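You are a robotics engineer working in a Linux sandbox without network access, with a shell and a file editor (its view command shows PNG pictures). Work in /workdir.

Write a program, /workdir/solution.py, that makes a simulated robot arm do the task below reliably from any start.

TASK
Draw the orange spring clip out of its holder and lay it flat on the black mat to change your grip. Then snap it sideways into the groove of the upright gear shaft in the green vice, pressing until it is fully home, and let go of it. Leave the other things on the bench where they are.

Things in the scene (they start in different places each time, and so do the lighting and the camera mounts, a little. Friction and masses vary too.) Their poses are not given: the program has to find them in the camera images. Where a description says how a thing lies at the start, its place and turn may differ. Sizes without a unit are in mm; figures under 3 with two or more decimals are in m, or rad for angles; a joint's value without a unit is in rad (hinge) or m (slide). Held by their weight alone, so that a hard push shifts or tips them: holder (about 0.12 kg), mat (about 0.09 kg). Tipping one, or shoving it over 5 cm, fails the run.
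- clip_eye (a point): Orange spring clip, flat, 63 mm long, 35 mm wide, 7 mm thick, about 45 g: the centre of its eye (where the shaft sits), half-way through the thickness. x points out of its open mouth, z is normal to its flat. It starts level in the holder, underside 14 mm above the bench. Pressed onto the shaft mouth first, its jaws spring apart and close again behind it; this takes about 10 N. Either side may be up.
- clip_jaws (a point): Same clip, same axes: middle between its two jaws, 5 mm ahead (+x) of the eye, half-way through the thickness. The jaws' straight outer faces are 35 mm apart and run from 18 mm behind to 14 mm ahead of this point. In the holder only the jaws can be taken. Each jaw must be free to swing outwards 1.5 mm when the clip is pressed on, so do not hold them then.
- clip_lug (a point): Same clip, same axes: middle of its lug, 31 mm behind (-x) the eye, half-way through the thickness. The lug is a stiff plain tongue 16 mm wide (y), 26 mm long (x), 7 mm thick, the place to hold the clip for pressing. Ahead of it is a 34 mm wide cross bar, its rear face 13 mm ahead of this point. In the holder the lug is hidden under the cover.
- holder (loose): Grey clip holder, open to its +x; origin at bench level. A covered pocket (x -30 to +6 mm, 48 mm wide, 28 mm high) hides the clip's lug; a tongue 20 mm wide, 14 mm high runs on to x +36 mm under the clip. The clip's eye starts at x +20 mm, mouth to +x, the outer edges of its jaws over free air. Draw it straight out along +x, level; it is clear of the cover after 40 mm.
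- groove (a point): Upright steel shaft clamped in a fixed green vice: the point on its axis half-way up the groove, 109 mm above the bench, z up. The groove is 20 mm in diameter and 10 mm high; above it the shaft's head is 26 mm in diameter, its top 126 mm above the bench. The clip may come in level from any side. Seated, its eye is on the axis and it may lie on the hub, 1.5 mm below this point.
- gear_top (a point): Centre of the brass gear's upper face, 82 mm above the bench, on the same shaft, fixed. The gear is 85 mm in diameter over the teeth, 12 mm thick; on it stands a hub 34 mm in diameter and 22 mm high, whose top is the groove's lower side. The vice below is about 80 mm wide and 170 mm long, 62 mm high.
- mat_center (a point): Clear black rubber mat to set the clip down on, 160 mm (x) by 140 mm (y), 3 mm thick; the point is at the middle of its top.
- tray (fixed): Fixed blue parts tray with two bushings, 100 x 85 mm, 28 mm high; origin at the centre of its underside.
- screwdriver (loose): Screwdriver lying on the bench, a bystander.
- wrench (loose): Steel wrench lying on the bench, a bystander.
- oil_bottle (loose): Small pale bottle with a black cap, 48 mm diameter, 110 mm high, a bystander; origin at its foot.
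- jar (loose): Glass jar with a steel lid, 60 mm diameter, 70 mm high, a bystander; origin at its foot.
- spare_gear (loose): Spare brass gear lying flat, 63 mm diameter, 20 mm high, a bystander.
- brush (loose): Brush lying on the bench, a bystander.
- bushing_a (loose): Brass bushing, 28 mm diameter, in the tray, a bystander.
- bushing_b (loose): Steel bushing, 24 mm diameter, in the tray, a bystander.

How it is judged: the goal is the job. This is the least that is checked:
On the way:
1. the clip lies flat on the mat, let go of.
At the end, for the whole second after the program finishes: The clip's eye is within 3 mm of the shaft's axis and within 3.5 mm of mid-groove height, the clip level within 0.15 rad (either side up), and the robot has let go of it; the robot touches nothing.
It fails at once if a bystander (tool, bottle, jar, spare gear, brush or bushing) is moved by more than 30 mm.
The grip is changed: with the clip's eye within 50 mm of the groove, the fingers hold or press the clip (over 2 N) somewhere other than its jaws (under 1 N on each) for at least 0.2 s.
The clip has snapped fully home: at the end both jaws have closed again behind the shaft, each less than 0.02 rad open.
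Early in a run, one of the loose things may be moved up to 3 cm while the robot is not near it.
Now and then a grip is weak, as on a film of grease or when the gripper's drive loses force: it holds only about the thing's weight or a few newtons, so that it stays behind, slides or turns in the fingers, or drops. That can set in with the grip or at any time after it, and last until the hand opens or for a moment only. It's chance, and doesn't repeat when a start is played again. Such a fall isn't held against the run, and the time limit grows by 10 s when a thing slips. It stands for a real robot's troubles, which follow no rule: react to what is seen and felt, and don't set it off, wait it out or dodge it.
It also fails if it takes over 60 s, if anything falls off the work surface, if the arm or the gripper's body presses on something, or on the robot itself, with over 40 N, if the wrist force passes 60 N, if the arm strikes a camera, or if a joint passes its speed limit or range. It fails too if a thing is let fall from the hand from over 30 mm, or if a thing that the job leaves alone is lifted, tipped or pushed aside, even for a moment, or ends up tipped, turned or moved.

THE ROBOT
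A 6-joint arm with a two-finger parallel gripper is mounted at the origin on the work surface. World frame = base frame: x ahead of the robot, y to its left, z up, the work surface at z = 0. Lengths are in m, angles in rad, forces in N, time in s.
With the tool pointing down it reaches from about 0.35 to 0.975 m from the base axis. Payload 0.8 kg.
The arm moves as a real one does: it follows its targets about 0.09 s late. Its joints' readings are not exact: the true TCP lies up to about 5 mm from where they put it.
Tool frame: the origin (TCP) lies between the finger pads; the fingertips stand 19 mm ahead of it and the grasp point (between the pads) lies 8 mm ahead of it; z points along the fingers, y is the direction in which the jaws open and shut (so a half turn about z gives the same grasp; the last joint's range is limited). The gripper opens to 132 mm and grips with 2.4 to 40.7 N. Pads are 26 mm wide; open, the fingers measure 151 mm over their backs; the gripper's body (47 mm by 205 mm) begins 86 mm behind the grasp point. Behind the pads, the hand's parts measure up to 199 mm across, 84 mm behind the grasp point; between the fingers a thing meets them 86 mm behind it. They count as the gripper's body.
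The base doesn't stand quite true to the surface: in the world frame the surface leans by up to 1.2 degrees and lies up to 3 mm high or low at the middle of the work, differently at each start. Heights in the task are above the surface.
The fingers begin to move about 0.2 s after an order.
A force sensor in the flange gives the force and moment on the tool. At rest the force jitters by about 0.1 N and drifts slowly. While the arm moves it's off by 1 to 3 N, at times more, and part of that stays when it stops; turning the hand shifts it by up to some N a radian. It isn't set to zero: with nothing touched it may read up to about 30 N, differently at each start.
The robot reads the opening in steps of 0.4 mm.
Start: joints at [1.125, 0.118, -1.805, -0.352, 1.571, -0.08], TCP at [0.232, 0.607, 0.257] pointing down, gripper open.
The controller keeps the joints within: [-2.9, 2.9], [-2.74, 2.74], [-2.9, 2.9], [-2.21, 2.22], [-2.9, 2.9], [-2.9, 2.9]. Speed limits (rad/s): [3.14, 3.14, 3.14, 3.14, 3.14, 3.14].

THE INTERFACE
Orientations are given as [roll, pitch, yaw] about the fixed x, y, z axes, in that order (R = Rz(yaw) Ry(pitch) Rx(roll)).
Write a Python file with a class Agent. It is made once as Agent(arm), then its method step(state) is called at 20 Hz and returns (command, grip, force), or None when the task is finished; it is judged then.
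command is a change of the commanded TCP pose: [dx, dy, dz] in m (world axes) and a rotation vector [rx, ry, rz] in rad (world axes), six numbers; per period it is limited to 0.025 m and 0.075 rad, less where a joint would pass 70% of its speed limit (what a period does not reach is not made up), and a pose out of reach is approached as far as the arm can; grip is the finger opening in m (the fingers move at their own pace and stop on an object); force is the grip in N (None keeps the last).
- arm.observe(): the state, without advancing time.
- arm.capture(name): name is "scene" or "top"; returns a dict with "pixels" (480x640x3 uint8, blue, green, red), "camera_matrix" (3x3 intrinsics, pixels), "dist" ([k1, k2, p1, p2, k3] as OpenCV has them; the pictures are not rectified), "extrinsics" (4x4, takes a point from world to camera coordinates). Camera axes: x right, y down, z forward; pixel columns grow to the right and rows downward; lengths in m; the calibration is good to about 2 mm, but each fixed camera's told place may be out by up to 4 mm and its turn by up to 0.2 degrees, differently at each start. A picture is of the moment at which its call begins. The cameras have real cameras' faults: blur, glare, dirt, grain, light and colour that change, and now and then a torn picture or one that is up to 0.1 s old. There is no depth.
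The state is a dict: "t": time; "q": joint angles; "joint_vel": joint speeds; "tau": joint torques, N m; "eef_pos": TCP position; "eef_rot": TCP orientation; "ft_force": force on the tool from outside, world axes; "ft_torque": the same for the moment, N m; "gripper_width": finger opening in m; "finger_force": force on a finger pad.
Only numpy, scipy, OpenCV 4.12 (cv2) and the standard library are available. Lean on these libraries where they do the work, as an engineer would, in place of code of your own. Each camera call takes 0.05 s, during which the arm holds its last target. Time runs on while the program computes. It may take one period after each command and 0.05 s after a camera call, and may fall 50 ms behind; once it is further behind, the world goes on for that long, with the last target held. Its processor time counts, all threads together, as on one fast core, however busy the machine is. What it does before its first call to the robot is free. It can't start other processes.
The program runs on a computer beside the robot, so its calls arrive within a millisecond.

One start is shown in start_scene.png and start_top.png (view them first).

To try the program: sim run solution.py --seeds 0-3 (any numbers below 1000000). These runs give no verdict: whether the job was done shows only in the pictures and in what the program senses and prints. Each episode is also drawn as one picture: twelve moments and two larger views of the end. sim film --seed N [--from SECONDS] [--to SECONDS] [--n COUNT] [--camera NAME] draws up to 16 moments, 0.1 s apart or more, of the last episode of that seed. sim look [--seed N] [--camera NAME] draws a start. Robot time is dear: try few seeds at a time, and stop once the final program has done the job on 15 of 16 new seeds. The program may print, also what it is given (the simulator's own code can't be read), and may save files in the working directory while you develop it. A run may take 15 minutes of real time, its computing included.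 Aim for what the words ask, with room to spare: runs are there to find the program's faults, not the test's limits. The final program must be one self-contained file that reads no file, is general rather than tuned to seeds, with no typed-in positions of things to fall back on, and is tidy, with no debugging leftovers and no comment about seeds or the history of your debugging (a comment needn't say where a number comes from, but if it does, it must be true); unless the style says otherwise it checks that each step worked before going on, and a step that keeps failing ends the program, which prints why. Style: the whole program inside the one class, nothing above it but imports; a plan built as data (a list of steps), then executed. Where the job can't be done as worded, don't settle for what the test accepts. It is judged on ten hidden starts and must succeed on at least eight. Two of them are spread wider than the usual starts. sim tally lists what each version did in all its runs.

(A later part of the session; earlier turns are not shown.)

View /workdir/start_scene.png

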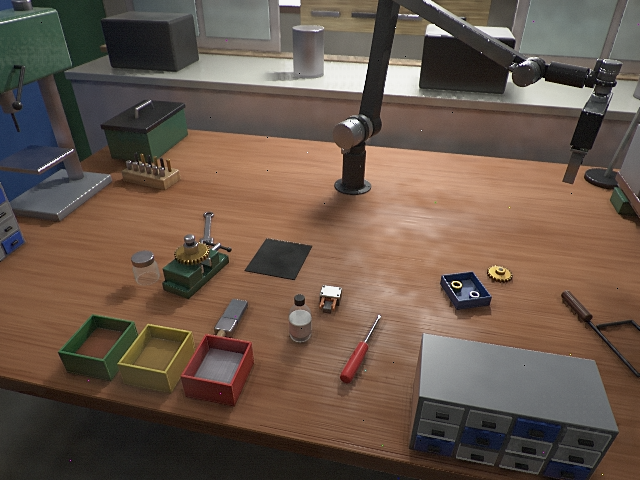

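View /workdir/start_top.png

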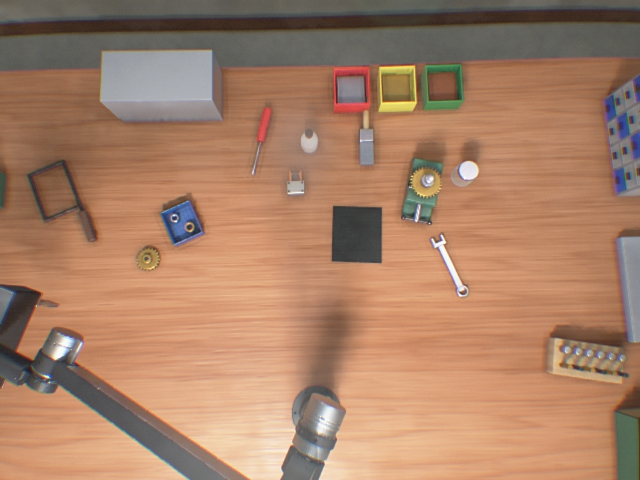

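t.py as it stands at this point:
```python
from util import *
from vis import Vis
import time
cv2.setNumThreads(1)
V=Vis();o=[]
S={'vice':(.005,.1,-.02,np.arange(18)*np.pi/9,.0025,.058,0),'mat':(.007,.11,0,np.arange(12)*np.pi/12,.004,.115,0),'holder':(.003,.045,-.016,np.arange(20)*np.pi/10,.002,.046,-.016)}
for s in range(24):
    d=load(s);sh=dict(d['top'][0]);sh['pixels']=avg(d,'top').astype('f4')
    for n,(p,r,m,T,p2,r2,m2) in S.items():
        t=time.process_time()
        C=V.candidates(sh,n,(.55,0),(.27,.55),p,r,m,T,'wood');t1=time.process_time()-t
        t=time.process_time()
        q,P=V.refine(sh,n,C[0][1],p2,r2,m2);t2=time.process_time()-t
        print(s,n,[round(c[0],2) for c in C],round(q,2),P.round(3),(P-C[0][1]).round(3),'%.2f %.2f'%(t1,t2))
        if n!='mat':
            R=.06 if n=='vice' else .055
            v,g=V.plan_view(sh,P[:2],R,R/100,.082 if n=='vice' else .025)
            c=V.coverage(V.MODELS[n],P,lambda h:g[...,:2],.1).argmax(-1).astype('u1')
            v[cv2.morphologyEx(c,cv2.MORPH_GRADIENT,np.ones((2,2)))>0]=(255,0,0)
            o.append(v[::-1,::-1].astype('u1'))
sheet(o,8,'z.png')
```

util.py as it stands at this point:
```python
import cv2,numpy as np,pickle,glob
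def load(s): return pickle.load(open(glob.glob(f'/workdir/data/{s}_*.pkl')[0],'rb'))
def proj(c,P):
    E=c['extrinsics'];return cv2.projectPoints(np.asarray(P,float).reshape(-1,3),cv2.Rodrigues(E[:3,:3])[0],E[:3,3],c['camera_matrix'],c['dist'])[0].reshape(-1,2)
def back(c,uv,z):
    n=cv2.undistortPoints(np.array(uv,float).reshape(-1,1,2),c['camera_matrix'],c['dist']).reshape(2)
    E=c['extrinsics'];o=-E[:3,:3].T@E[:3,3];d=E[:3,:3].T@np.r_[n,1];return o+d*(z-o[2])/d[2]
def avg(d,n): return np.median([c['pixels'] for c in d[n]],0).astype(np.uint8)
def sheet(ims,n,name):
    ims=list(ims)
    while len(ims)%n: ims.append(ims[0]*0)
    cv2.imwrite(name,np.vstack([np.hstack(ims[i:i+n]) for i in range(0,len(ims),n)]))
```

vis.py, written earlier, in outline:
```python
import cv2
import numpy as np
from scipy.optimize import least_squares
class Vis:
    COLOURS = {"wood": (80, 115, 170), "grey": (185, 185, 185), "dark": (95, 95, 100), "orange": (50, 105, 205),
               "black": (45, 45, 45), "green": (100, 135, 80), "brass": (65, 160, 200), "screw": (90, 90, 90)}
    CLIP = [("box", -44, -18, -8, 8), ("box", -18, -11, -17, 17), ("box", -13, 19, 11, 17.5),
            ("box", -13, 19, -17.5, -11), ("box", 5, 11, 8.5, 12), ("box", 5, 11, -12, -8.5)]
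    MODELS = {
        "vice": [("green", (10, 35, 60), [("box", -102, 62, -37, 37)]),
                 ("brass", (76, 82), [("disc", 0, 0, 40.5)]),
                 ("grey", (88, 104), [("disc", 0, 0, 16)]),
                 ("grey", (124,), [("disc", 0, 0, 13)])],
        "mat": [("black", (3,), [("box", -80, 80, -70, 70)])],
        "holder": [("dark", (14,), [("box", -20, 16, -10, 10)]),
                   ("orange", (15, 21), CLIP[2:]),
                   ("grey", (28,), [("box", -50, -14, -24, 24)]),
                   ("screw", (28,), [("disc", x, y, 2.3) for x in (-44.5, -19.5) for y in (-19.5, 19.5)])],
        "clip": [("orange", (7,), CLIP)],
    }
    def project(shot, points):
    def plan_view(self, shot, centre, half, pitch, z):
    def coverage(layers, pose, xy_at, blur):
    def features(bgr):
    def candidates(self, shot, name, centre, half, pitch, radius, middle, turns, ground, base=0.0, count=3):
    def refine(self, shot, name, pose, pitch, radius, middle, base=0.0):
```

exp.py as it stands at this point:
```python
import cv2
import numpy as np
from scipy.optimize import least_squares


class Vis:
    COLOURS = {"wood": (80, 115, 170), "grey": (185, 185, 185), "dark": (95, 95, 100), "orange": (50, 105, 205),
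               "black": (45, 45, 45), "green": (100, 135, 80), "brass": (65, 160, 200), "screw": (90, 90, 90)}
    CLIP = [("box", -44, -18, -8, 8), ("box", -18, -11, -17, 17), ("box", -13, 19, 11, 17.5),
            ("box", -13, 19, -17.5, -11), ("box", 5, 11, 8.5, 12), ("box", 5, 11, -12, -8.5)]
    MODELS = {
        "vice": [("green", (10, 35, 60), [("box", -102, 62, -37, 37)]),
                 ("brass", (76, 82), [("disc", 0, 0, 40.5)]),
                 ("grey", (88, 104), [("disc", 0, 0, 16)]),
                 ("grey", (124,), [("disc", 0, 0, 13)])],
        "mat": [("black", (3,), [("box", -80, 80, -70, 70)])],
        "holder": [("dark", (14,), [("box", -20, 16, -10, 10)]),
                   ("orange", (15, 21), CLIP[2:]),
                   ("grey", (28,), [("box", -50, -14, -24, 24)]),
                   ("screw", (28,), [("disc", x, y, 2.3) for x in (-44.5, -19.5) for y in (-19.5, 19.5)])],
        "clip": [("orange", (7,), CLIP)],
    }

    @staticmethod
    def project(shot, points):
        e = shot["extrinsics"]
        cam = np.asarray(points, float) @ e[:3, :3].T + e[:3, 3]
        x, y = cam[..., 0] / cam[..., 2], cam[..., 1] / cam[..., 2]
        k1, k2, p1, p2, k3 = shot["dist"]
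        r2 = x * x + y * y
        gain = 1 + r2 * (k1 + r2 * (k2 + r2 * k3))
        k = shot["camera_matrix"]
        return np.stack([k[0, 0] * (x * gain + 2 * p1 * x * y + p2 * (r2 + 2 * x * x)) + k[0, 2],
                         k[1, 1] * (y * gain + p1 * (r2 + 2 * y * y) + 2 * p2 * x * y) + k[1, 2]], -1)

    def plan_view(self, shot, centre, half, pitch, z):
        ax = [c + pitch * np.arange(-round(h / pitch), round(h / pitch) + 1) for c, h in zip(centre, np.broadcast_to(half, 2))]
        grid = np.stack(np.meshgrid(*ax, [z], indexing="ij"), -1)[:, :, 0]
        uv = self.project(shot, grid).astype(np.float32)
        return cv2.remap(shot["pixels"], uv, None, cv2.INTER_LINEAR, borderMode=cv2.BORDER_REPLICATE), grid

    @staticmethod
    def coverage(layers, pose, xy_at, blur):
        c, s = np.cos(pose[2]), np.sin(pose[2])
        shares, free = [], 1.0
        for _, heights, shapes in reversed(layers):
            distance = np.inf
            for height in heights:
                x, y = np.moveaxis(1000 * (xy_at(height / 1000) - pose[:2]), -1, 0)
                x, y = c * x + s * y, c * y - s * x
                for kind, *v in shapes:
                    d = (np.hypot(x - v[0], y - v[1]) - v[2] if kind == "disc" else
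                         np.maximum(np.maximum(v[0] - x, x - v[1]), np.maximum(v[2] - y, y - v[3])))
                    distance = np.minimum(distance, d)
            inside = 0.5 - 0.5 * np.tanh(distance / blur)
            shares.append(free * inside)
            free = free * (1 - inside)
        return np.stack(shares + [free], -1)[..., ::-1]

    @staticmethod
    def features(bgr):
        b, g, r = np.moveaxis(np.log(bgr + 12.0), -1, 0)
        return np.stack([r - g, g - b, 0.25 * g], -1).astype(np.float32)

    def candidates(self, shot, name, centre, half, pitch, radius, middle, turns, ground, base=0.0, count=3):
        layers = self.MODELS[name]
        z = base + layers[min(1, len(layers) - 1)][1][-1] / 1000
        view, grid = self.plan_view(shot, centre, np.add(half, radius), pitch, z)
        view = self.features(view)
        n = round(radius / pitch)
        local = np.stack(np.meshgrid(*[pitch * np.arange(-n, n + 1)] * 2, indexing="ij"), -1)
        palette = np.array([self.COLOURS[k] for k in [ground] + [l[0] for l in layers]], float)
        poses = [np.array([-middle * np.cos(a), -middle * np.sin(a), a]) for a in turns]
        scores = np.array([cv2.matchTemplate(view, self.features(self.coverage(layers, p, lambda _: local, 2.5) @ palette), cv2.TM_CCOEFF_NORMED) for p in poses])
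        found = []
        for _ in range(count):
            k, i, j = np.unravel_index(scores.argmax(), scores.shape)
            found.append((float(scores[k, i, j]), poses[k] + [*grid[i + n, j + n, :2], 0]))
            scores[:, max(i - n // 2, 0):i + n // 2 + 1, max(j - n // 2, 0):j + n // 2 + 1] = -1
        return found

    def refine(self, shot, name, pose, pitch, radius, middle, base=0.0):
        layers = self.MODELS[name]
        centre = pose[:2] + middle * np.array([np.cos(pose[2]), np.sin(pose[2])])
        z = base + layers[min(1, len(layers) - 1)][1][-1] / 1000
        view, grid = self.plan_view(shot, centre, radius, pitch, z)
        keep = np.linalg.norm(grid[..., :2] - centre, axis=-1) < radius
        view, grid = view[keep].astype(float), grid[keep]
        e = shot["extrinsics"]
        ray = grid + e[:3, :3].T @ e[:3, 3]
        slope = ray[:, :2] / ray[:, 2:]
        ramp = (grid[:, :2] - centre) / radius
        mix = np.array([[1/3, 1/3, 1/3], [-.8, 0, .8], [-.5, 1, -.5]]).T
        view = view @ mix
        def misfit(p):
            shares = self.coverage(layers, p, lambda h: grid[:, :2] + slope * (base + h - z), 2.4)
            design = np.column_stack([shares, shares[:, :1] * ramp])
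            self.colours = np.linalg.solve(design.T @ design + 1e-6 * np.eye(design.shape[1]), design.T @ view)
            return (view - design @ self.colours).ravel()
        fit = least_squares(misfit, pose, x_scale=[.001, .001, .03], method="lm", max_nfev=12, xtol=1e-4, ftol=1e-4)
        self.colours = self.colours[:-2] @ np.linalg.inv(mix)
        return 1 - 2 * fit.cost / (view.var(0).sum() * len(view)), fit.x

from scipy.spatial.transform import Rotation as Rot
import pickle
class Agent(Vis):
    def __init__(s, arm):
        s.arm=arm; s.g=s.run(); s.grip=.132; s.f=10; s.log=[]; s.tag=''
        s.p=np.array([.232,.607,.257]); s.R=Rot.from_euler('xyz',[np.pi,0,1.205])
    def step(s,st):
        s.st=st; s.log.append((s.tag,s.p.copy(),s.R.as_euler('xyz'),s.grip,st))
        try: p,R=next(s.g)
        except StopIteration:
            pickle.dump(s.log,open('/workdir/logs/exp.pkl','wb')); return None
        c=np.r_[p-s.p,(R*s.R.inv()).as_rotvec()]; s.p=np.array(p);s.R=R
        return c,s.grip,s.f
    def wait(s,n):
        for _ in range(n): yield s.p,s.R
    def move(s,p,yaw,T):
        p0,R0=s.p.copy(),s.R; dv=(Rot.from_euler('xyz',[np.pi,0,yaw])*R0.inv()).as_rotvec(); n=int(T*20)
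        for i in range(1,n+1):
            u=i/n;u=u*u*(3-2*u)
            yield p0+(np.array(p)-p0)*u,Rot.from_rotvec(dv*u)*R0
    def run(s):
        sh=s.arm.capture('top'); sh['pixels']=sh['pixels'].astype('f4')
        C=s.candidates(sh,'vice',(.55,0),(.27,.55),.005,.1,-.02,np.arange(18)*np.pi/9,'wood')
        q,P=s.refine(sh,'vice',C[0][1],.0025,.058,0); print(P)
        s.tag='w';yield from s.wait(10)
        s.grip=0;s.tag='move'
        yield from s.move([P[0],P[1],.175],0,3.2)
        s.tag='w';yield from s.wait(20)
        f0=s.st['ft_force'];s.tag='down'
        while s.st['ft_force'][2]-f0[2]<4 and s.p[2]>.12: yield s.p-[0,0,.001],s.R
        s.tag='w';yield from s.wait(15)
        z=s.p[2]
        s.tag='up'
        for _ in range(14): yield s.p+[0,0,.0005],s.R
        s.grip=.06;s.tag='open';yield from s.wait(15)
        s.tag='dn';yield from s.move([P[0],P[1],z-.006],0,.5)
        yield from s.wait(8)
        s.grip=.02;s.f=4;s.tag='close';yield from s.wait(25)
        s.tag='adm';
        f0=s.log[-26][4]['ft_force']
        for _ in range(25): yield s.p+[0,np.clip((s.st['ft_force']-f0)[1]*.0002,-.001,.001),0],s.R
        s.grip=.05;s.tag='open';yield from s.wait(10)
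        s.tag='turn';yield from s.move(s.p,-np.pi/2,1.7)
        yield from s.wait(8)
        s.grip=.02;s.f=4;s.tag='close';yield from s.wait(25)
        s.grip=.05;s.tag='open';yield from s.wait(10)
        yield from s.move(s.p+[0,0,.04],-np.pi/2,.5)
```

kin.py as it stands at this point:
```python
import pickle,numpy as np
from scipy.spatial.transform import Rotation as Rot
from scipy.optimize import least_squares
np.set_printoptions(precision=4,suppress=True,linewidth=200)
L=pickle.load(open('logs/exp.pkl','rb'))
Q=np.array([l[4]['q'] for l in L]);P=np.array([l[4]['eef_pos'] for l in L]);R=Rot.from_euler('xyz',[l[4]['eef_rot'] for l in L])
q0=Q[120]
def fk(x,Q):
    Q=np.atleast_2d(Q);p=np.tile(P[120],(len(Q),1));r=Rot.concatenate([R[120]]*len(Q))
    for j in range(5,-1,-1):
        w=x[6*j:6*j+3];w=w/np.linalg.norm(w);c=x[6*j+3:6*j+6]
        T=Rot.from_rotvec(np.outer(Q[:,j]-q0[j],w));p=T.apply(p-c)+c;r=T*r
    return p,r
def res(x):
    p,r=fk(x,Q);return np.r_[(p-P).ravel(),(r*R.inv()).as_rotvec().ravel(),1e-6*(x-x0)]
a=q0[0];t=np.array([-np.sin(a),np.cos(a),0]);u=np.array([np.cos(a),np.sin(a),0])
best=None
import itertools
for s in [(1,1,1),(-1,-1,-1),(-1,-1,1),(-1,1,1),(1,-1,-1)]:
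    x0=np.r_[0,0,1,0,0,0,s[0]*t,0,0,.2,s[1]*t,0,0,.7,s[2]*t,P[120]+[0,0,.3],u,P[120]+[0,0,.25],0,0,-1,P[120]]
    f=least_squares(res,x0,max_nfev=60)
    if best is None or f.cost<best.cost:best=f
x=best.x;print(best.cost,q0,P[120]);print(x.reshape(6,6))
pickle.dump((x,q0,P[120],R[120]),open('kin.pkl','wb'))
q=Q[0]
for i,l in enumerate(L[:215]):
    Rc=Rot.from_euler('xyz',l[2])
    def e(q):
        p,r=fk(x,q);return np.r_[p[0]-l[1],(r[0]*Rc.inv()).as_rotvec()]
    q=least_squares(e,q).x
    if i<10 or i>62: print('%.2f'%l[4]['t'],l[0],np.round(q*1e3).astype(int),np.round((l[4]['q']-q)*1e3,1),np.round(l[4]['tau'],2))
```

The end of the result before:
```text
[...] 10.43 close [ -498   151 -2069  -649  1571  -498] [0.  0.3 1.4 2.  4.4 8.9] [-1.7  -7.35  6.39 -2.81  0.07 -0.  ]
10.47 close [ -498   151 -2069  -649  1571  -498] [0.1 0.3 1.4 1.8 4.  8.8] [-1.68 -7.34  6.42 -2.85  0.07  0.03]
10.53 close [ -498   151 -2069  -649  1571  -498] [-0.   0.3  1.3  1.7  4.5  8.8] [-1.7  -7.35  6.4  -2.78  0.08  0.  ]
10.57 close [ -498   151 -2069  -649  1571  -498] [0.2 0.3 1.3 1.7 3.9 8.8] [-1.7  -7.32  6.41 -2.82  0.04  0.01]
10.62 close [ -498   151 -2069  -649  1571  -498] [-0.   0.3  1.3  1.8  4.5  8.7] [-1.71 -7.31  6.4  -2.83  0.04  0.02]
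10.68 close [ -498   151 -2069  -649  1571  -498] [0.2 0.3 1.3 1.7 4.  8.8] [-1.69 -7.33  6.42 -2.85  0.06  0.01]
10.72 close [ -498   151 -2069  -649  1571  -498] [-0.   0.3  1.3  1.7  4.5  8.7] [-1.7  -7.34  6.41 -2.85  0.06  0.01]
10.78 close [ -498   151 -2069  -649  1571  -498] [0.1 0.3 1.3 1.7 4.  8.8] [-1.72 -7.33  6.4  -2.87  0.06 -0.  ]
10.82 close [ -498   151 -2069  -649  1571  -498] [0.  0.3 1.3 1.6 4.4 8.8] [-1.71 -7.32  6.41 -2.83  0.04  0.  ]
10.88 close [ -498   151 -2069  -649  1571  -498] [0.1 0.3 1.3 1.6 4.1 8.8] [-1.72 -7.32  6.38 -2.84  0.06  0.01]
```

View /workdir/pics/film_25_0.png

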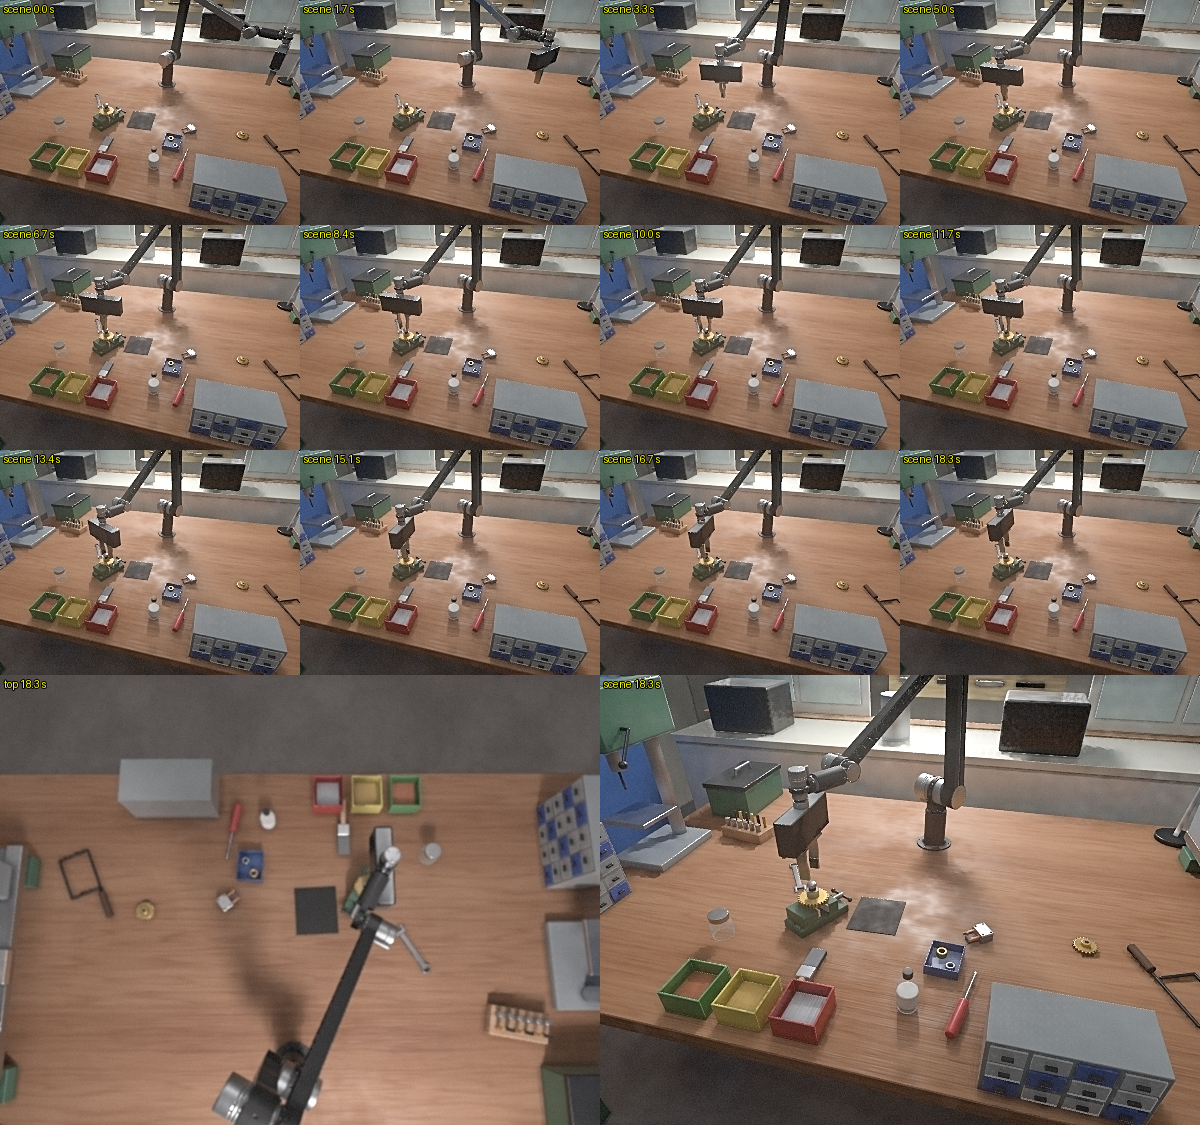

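```bash
cd /workdir; cat > exp2.py <<'E'
import numpy as np,pickle
from scipy.spatial.transform import Rotation as Rot
class Agent:
    def __init__(s, arm):
        s.arm=arm; s.g=s.run(); s.grip=.06; s.f=10; s.log=[]; s.tag=''
        s.p=np.array([.232,.607,.257]); s.R=Rot.from_euler('xyz',[np.pi,0,1.205]); s.cp=s.p.copy(); s.cR=s.R
        s.side=np.zeros(3); s.ff=0; s.k=0; s.n=0; s.hist=[s.p.copy()]*3; s.e=np.zeros(3)
    def step(s,st):
        s.st=st; s.log.append((s.tag,s.p.copy(),s.R.as_euler('xyz'),s.grip,st))
        try: p,R=next(s.g)
        except StopIteration:
            pickle.dump(s.log,open('/workdir/logs/exp.pkl','wb')); return None
        q=st['q'];u=np.array([np.cos(q[0]),np.sin(q[0]),0]);t=np.cross([0,0,1],u);z=np.array([0,0,1.])
        sh=.2072*z;el=sh+.4255*(u*np.sin(q[1])+z*np.cos(q[1]));wr=el+.4641*(u*np.sin(q[1]-q[2])+z*np.cos(q[1]-q[2]))
        J=np.array([np.r_[np.cross(a,p-c),a] for a,c in((t,sh),(-t,el),(t,wr))]).T
        d=p-s.p; J1=np.r_[np.cross(z,p),0,0,0]
        dq=np.linalg.lstsq(np.c_[J,J1],np.r_[d,0,0,0],rcond=None)[0][:3]
        s.side=np.clip(s.side+dq/.0005,-1,1)
        o=J@(s.side*[.0045,.006,.002])*s.ff
        s.e+=.5*((s.hist[-2]+s.hist[-3])/2*0+s.hist[-3]-st['eef_pos']-s.e)
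        s.n+=1
        cp=p+o[:3]+[0,0,2e-5*(-1)**s.n]+s.k*s.e;cR=Rot.from_rotvec(o[3:])*R
        c=np.r_[cp-s.cp,(cR*s.cR.inv()).as_rotvec()]; s.p=np.array(p);s.R=R;s.cp=cp;s.cR=cR;s.hist.append(s.p)
        return c,s.grip,s.f
    def wait(s,n):
        for _ in range(n): yield s.p,s.R
    def move(s,p,yaw,T):
        p0,R0=s.p.copy(),s.R; dv=(Rot.from_euler('xyz',[np.pi,0,yaw])*R0.inv()).as_rotvec(); n=int(T*20)
        for i in range(1,n+1):
            u=i/n;u=u*u*(3-2*u)
            yield p0+(np.array(p)-p0)*u,Rot.from_rotvec(dv*u)*R0
    def run(s):
        yield from s.move([.53,0.0,.22],0,2.4)
        yield from s.wait(25)
        for s.ff,s.k in((0,0),(1,0),(0,.7),(.8,.5)):
            s.tag='%g %g'%(s.ff,s.k)
            for d,T in(([0,0,-.02],.8),([0,0,.013],.5),([.055,0,0],1.4),([-.055,0,.007],.7)):
                yield from s.move(s.p+d,0,T); yield from s.wait(10)
E
sim run exp2.py --seeds 1; cat > plot.py <<'E'
import cv2,numpy as np
def plot(t,panels,name,W=1500,H=190,marks=()):
    out=[]
    for title,Y,lim in panels:
        im=np.full((H,W,3),255,'u1');Y=np.asarray(Y).reshape(len(t),-1)
        lo,hi=lim or (Y.min(),Y.max()+1e-9)
        X=lambda t_:((t_-t[0])/(t[-1]-t[0])*(W-45)+40);V=lambda y:H-10-(y-lo)/(hi-lo)*(H-25)
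        for y in np.linspace(lo,hi,7): cv2.line(im,(40,int(V(y))),(W,int(V(y))),(220,)*3);cv2.putText(im,'%.1f'%y,(0,int(V(y))+3),0,.35,(0,0,0))
        for s in range(int(t[0])+1,int(t[-1])+1): cv2.line(im,(int(X(s)),0),(int(X(s)),H),(220,)*3);cv2.putText(im,str(s),(int(X(s)),H-1),0,.35,(0,0,0))
        for s,m in marks:
            if t[0]<=s<=t[-1]: cv2.line(im,(int(X(s)),0),(int(X(s)),H),(200,150,200));cv2.putText(im,m,(int(X(s)),24),0,.35,(130,0,130))
        for k in range(Y.shape[1]): cv2.polylines(im,[(np.c_[X(t),np.clip(V(Y[:,k]),-9,H+9)]*8).astype('i4')],False,[(0,0,255),(0,150,0),(255,0,0),(0,0,0)][k%4],1,cv2.LINE_AA,3)
        cv2.putText(im,title,(50,12),0,.45,(0,0,0));out.append(im)
    cv2.imwrite(name,np.vstack(out))
E
cat > t.py <<'E'
import pickle,numpy as np
from plot import plot
L=pickle.load(open('logs/exp.pkl','rb'))
t=np.array([l[4]['t'] for l in L]);p=np.array([l[1] for l in L]);m=np.array([l[4]['eef_pos'] for l in L])
r=np.array([(l[4]['eef_rot']-l[2]+np.pi)%(2*np.pi)-np.pi for l in L])
pd=np.array([np.interp(t-.08,t,p[:,k]) for k in range(3)]).T
plot(t,[('ref',(p-p[-1])*1e3,(-30,60)),('err',(m-pd)*1e3,(-6,6)),('rot',r*1e3,(-15,15)),('F',[l[4]['ft_force']-L[-1][4]['ft_force'] for l in L],(-3,3)),('tau',[l[4]['tau'][:4] for l in L],None)],'z.png',H=220)
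E
python3 t.py
```

View /workdir/z.png

```text
seed 1: ran (26.55 s)
  peaks (forces smoothed over 0.04 s; joint_speed as a share of its limit): {'wrist_N': 2.78, 'joint_speed': 0.28}
seed 1 drawn, picture: /workdir/pics/film_26_1.png
1 run
```

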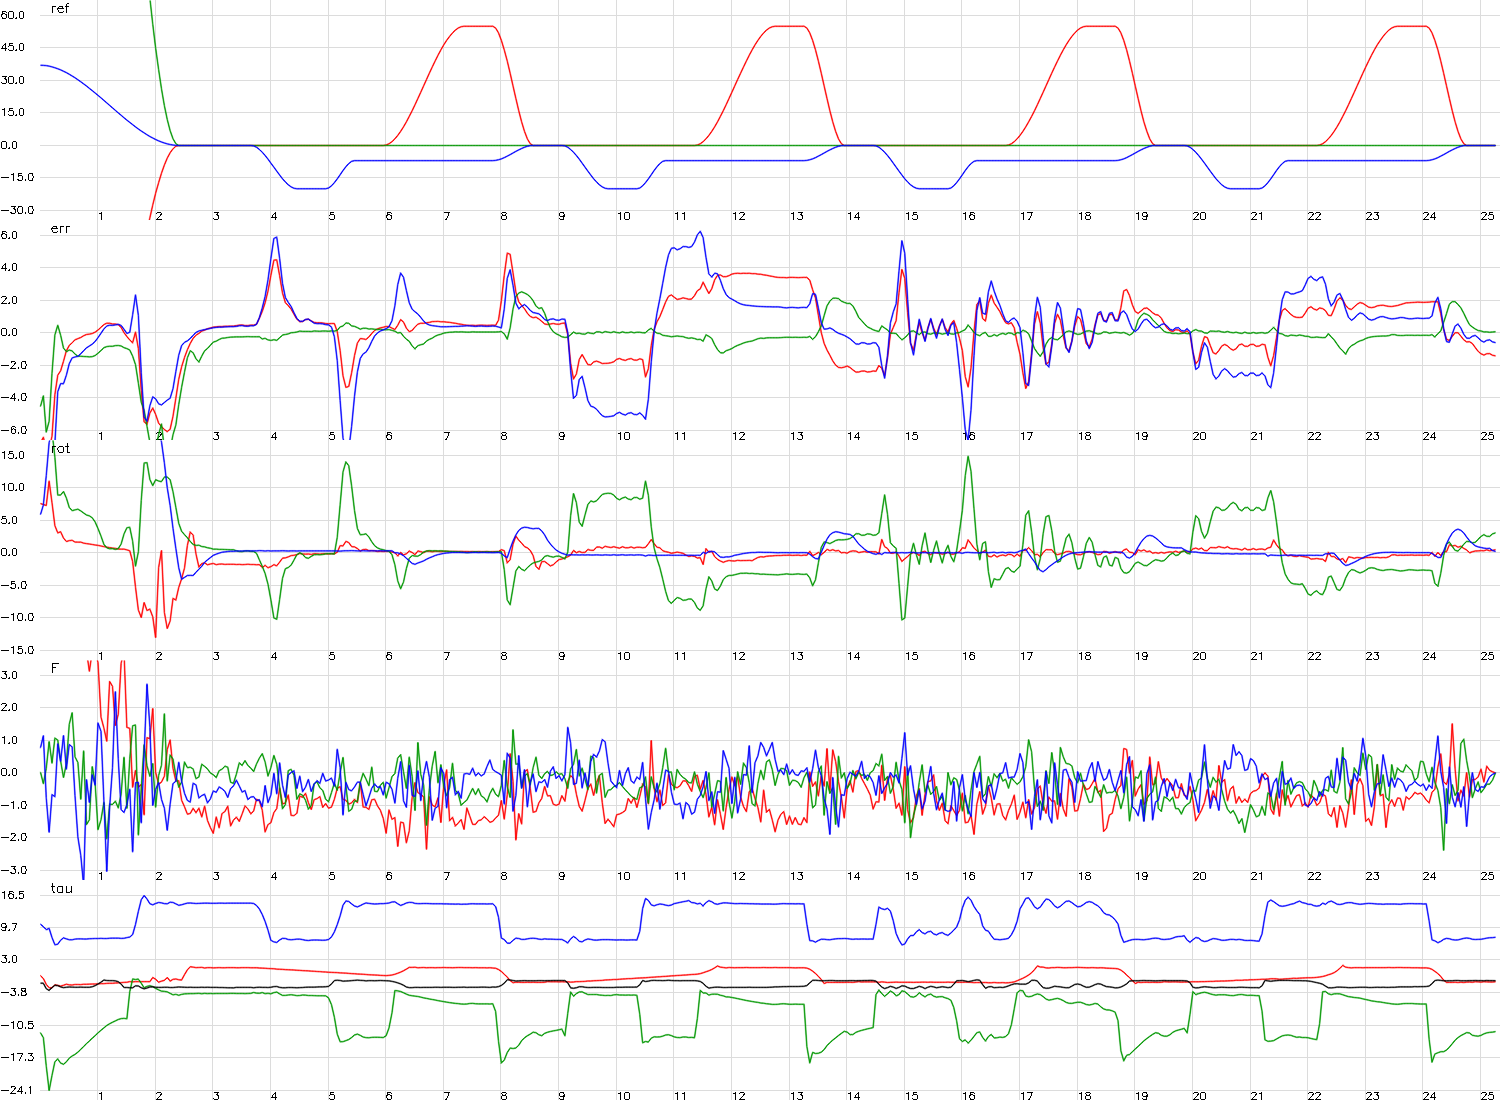

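```bash
cd /workdir; for s in $(seq 24 119); do p=$(sim look --seed $s --camera top | awk '{print $2}'); mv $p looks/top_$s.png; done
cat > t.py <<'E'
from util import *
from vis import Vis
cv2.setNumThreads(1)
V=Vis();o=[];R=[]
V.MODELS['bottle']=[('grey',(10,45,80),[('disc',0,0,23)]),('black',(108,),[('disc',0,0,12)])]
S={'vice':(.005,.1,-.02,np.arange(18)*np.pi/9,.0025,.058,0),'mat':(.007,.11,0,np.arange(12)*np.pi/12,.004,.115,0),'holder':(.003,.045,-.016,np.arange(20)*np.pi/10,.002,.046,-.016)}
sh=dict(load(4)['top'][0])
for s in range(120):
    sh['pixels']=cv2.GaussianBlur(cv2.imread(f'looks/top_{s}.png').astype('f4'),(0,0),.6);r={}
    for n,(p,r1,m,T,p2,r2,m2) in S.items():
        C=V.candidates(sh,n,(.55,0),(.27,.55),p,r1,m,T,'wood',count=4 if n=='holder' else 1)
        F=[(c[0],)+V.refine(sh,n,c[1],p2,r2,m2)+(V.colours,) for c in C];r[n]=F
    R.append(r)
    P=r['holder'][0][2]
    a=np.arange(-120,170,2.5)/1000;b=np.arange(-140,140,2.5)/1000
    X,Y=np.meshgrid(a[::-1],b[::-1],indexing='ij');c,sn=np.cos(P[2]),np.sin(P[2])
    uv=V.project(sh,np.stack([P[0]+c*X-sn*Y,P[1]+sn*X+c*Y,X*0+.02],-1)).astype('f4')
    im=cv2.remap(sh['pixels'],uv,None,1).astype('u1');cv2.rectangle(im,(56-41,68-31),(56+41,68-12),(255,0,0));cv2.putText(im,str(s),(0,12),0,.4,(0,0,0));o.append(im)
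pickle.dump(R,open('R.pkl','wb'));sheet(o,13,'z.png')
for n in S:
    A=np.array([r[n][0][2] for r in R]);A[:,2]=(A[:,2]+np.pi)%(2*np.pi)-np.pi;print(n,A.min(0),A.max(0),min(r[n][0][0] for r in R),min(r[n][0][1] for r in R))
print(np.sort([np.linalg.norm(r['vice'][0][2][:2]-r['mat'][0][2][:2]) for r in R])[:8])
for s,r in enumerate(R):
    F=r['holder']
    if F[0][0]-F[1][0]<.05: print(s,[(round(f[0],2),round(f[1],2),f[2].round(2).tolist()) for f in F])
E
OMP_NUM_THREADS=1 OPENBLAS_NUM_THREADS=1 python3 t.py
```

View /workdir/z.png

```text
vice [ 0.4230442  -0.39434229 -0.49203822] [ 0.70185686 -0.06585791  0.58468062] 0.6080951690673828 0.709438084841985
mat [ 0.41206511 -0.1441289  -0.10853253] [0.6009299  0.11753746 0.13110125] 0.6380220651626587 0.8075520883168483
holder [ 0.35441896 -0.00270227 -0.84086191] [0.69082313 0.42643489 0.88190597] 0.7287929654121399 0.7151426972197801
[0.15646078 0.16147586 0.16478877 0.16979117 0.16990078 0.17097305
 0.17224359 0.17747885]
3 [(0.81, np.float64(0.77), [0.6, 0.37, 0.16]), (0.76, np.float64(0.84), [0.54, 0.36, 3.23]), (0.74, np.float64(0.8), [0.77, -0.01, 3.19]), (0.7, np.float64(0.66), [0.68, -0.22, 3.91])]
9 [(0.73, np.float64(0.72), [0.53, 0.34, 5.98]), (0.71, np.float64(0.61), [0.79, -0.18, -0.03]), (0.68, np.float64(0.68), [0.73, 0.05, 3.39]), (0.67, np.float64(0.76), [0.67, -0.42, 5.28])]
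56 [(0.75, np.float64(0.75), [0.55, 0.4, 0.63]), (0.73, np.float64(0.74), [0.72, 0.07, 3.39]), (0.71, np.float64(0.79), [0.78, 0.09, 0.22]), (0.67, np.float64(0.65), [0.8, -0.16, 6.08])]
79 [(0.82, np.float64(0.88), [0.57, 0.33, 0.14]), (0.77, np.float64(0.89), [0.5, 0.32, 3.21]), (0.76, np.float64(0.79), [0.7, -0.02, 3.19]), (0.71, np.float64(0.81), [0.77, -0.02, 0.06])]
109 [(0.77, np.float64(0.78), [0.54, 0.38, 0.51]), (0.74, np.float64(0.78), [0.74, 0.05, 3.15]), (0.72, np.float64(0.68), [0.48, 0.38, 2.75]), (0.69, np.float64(0.8), [0.8, 0.05, 0.04])]
```

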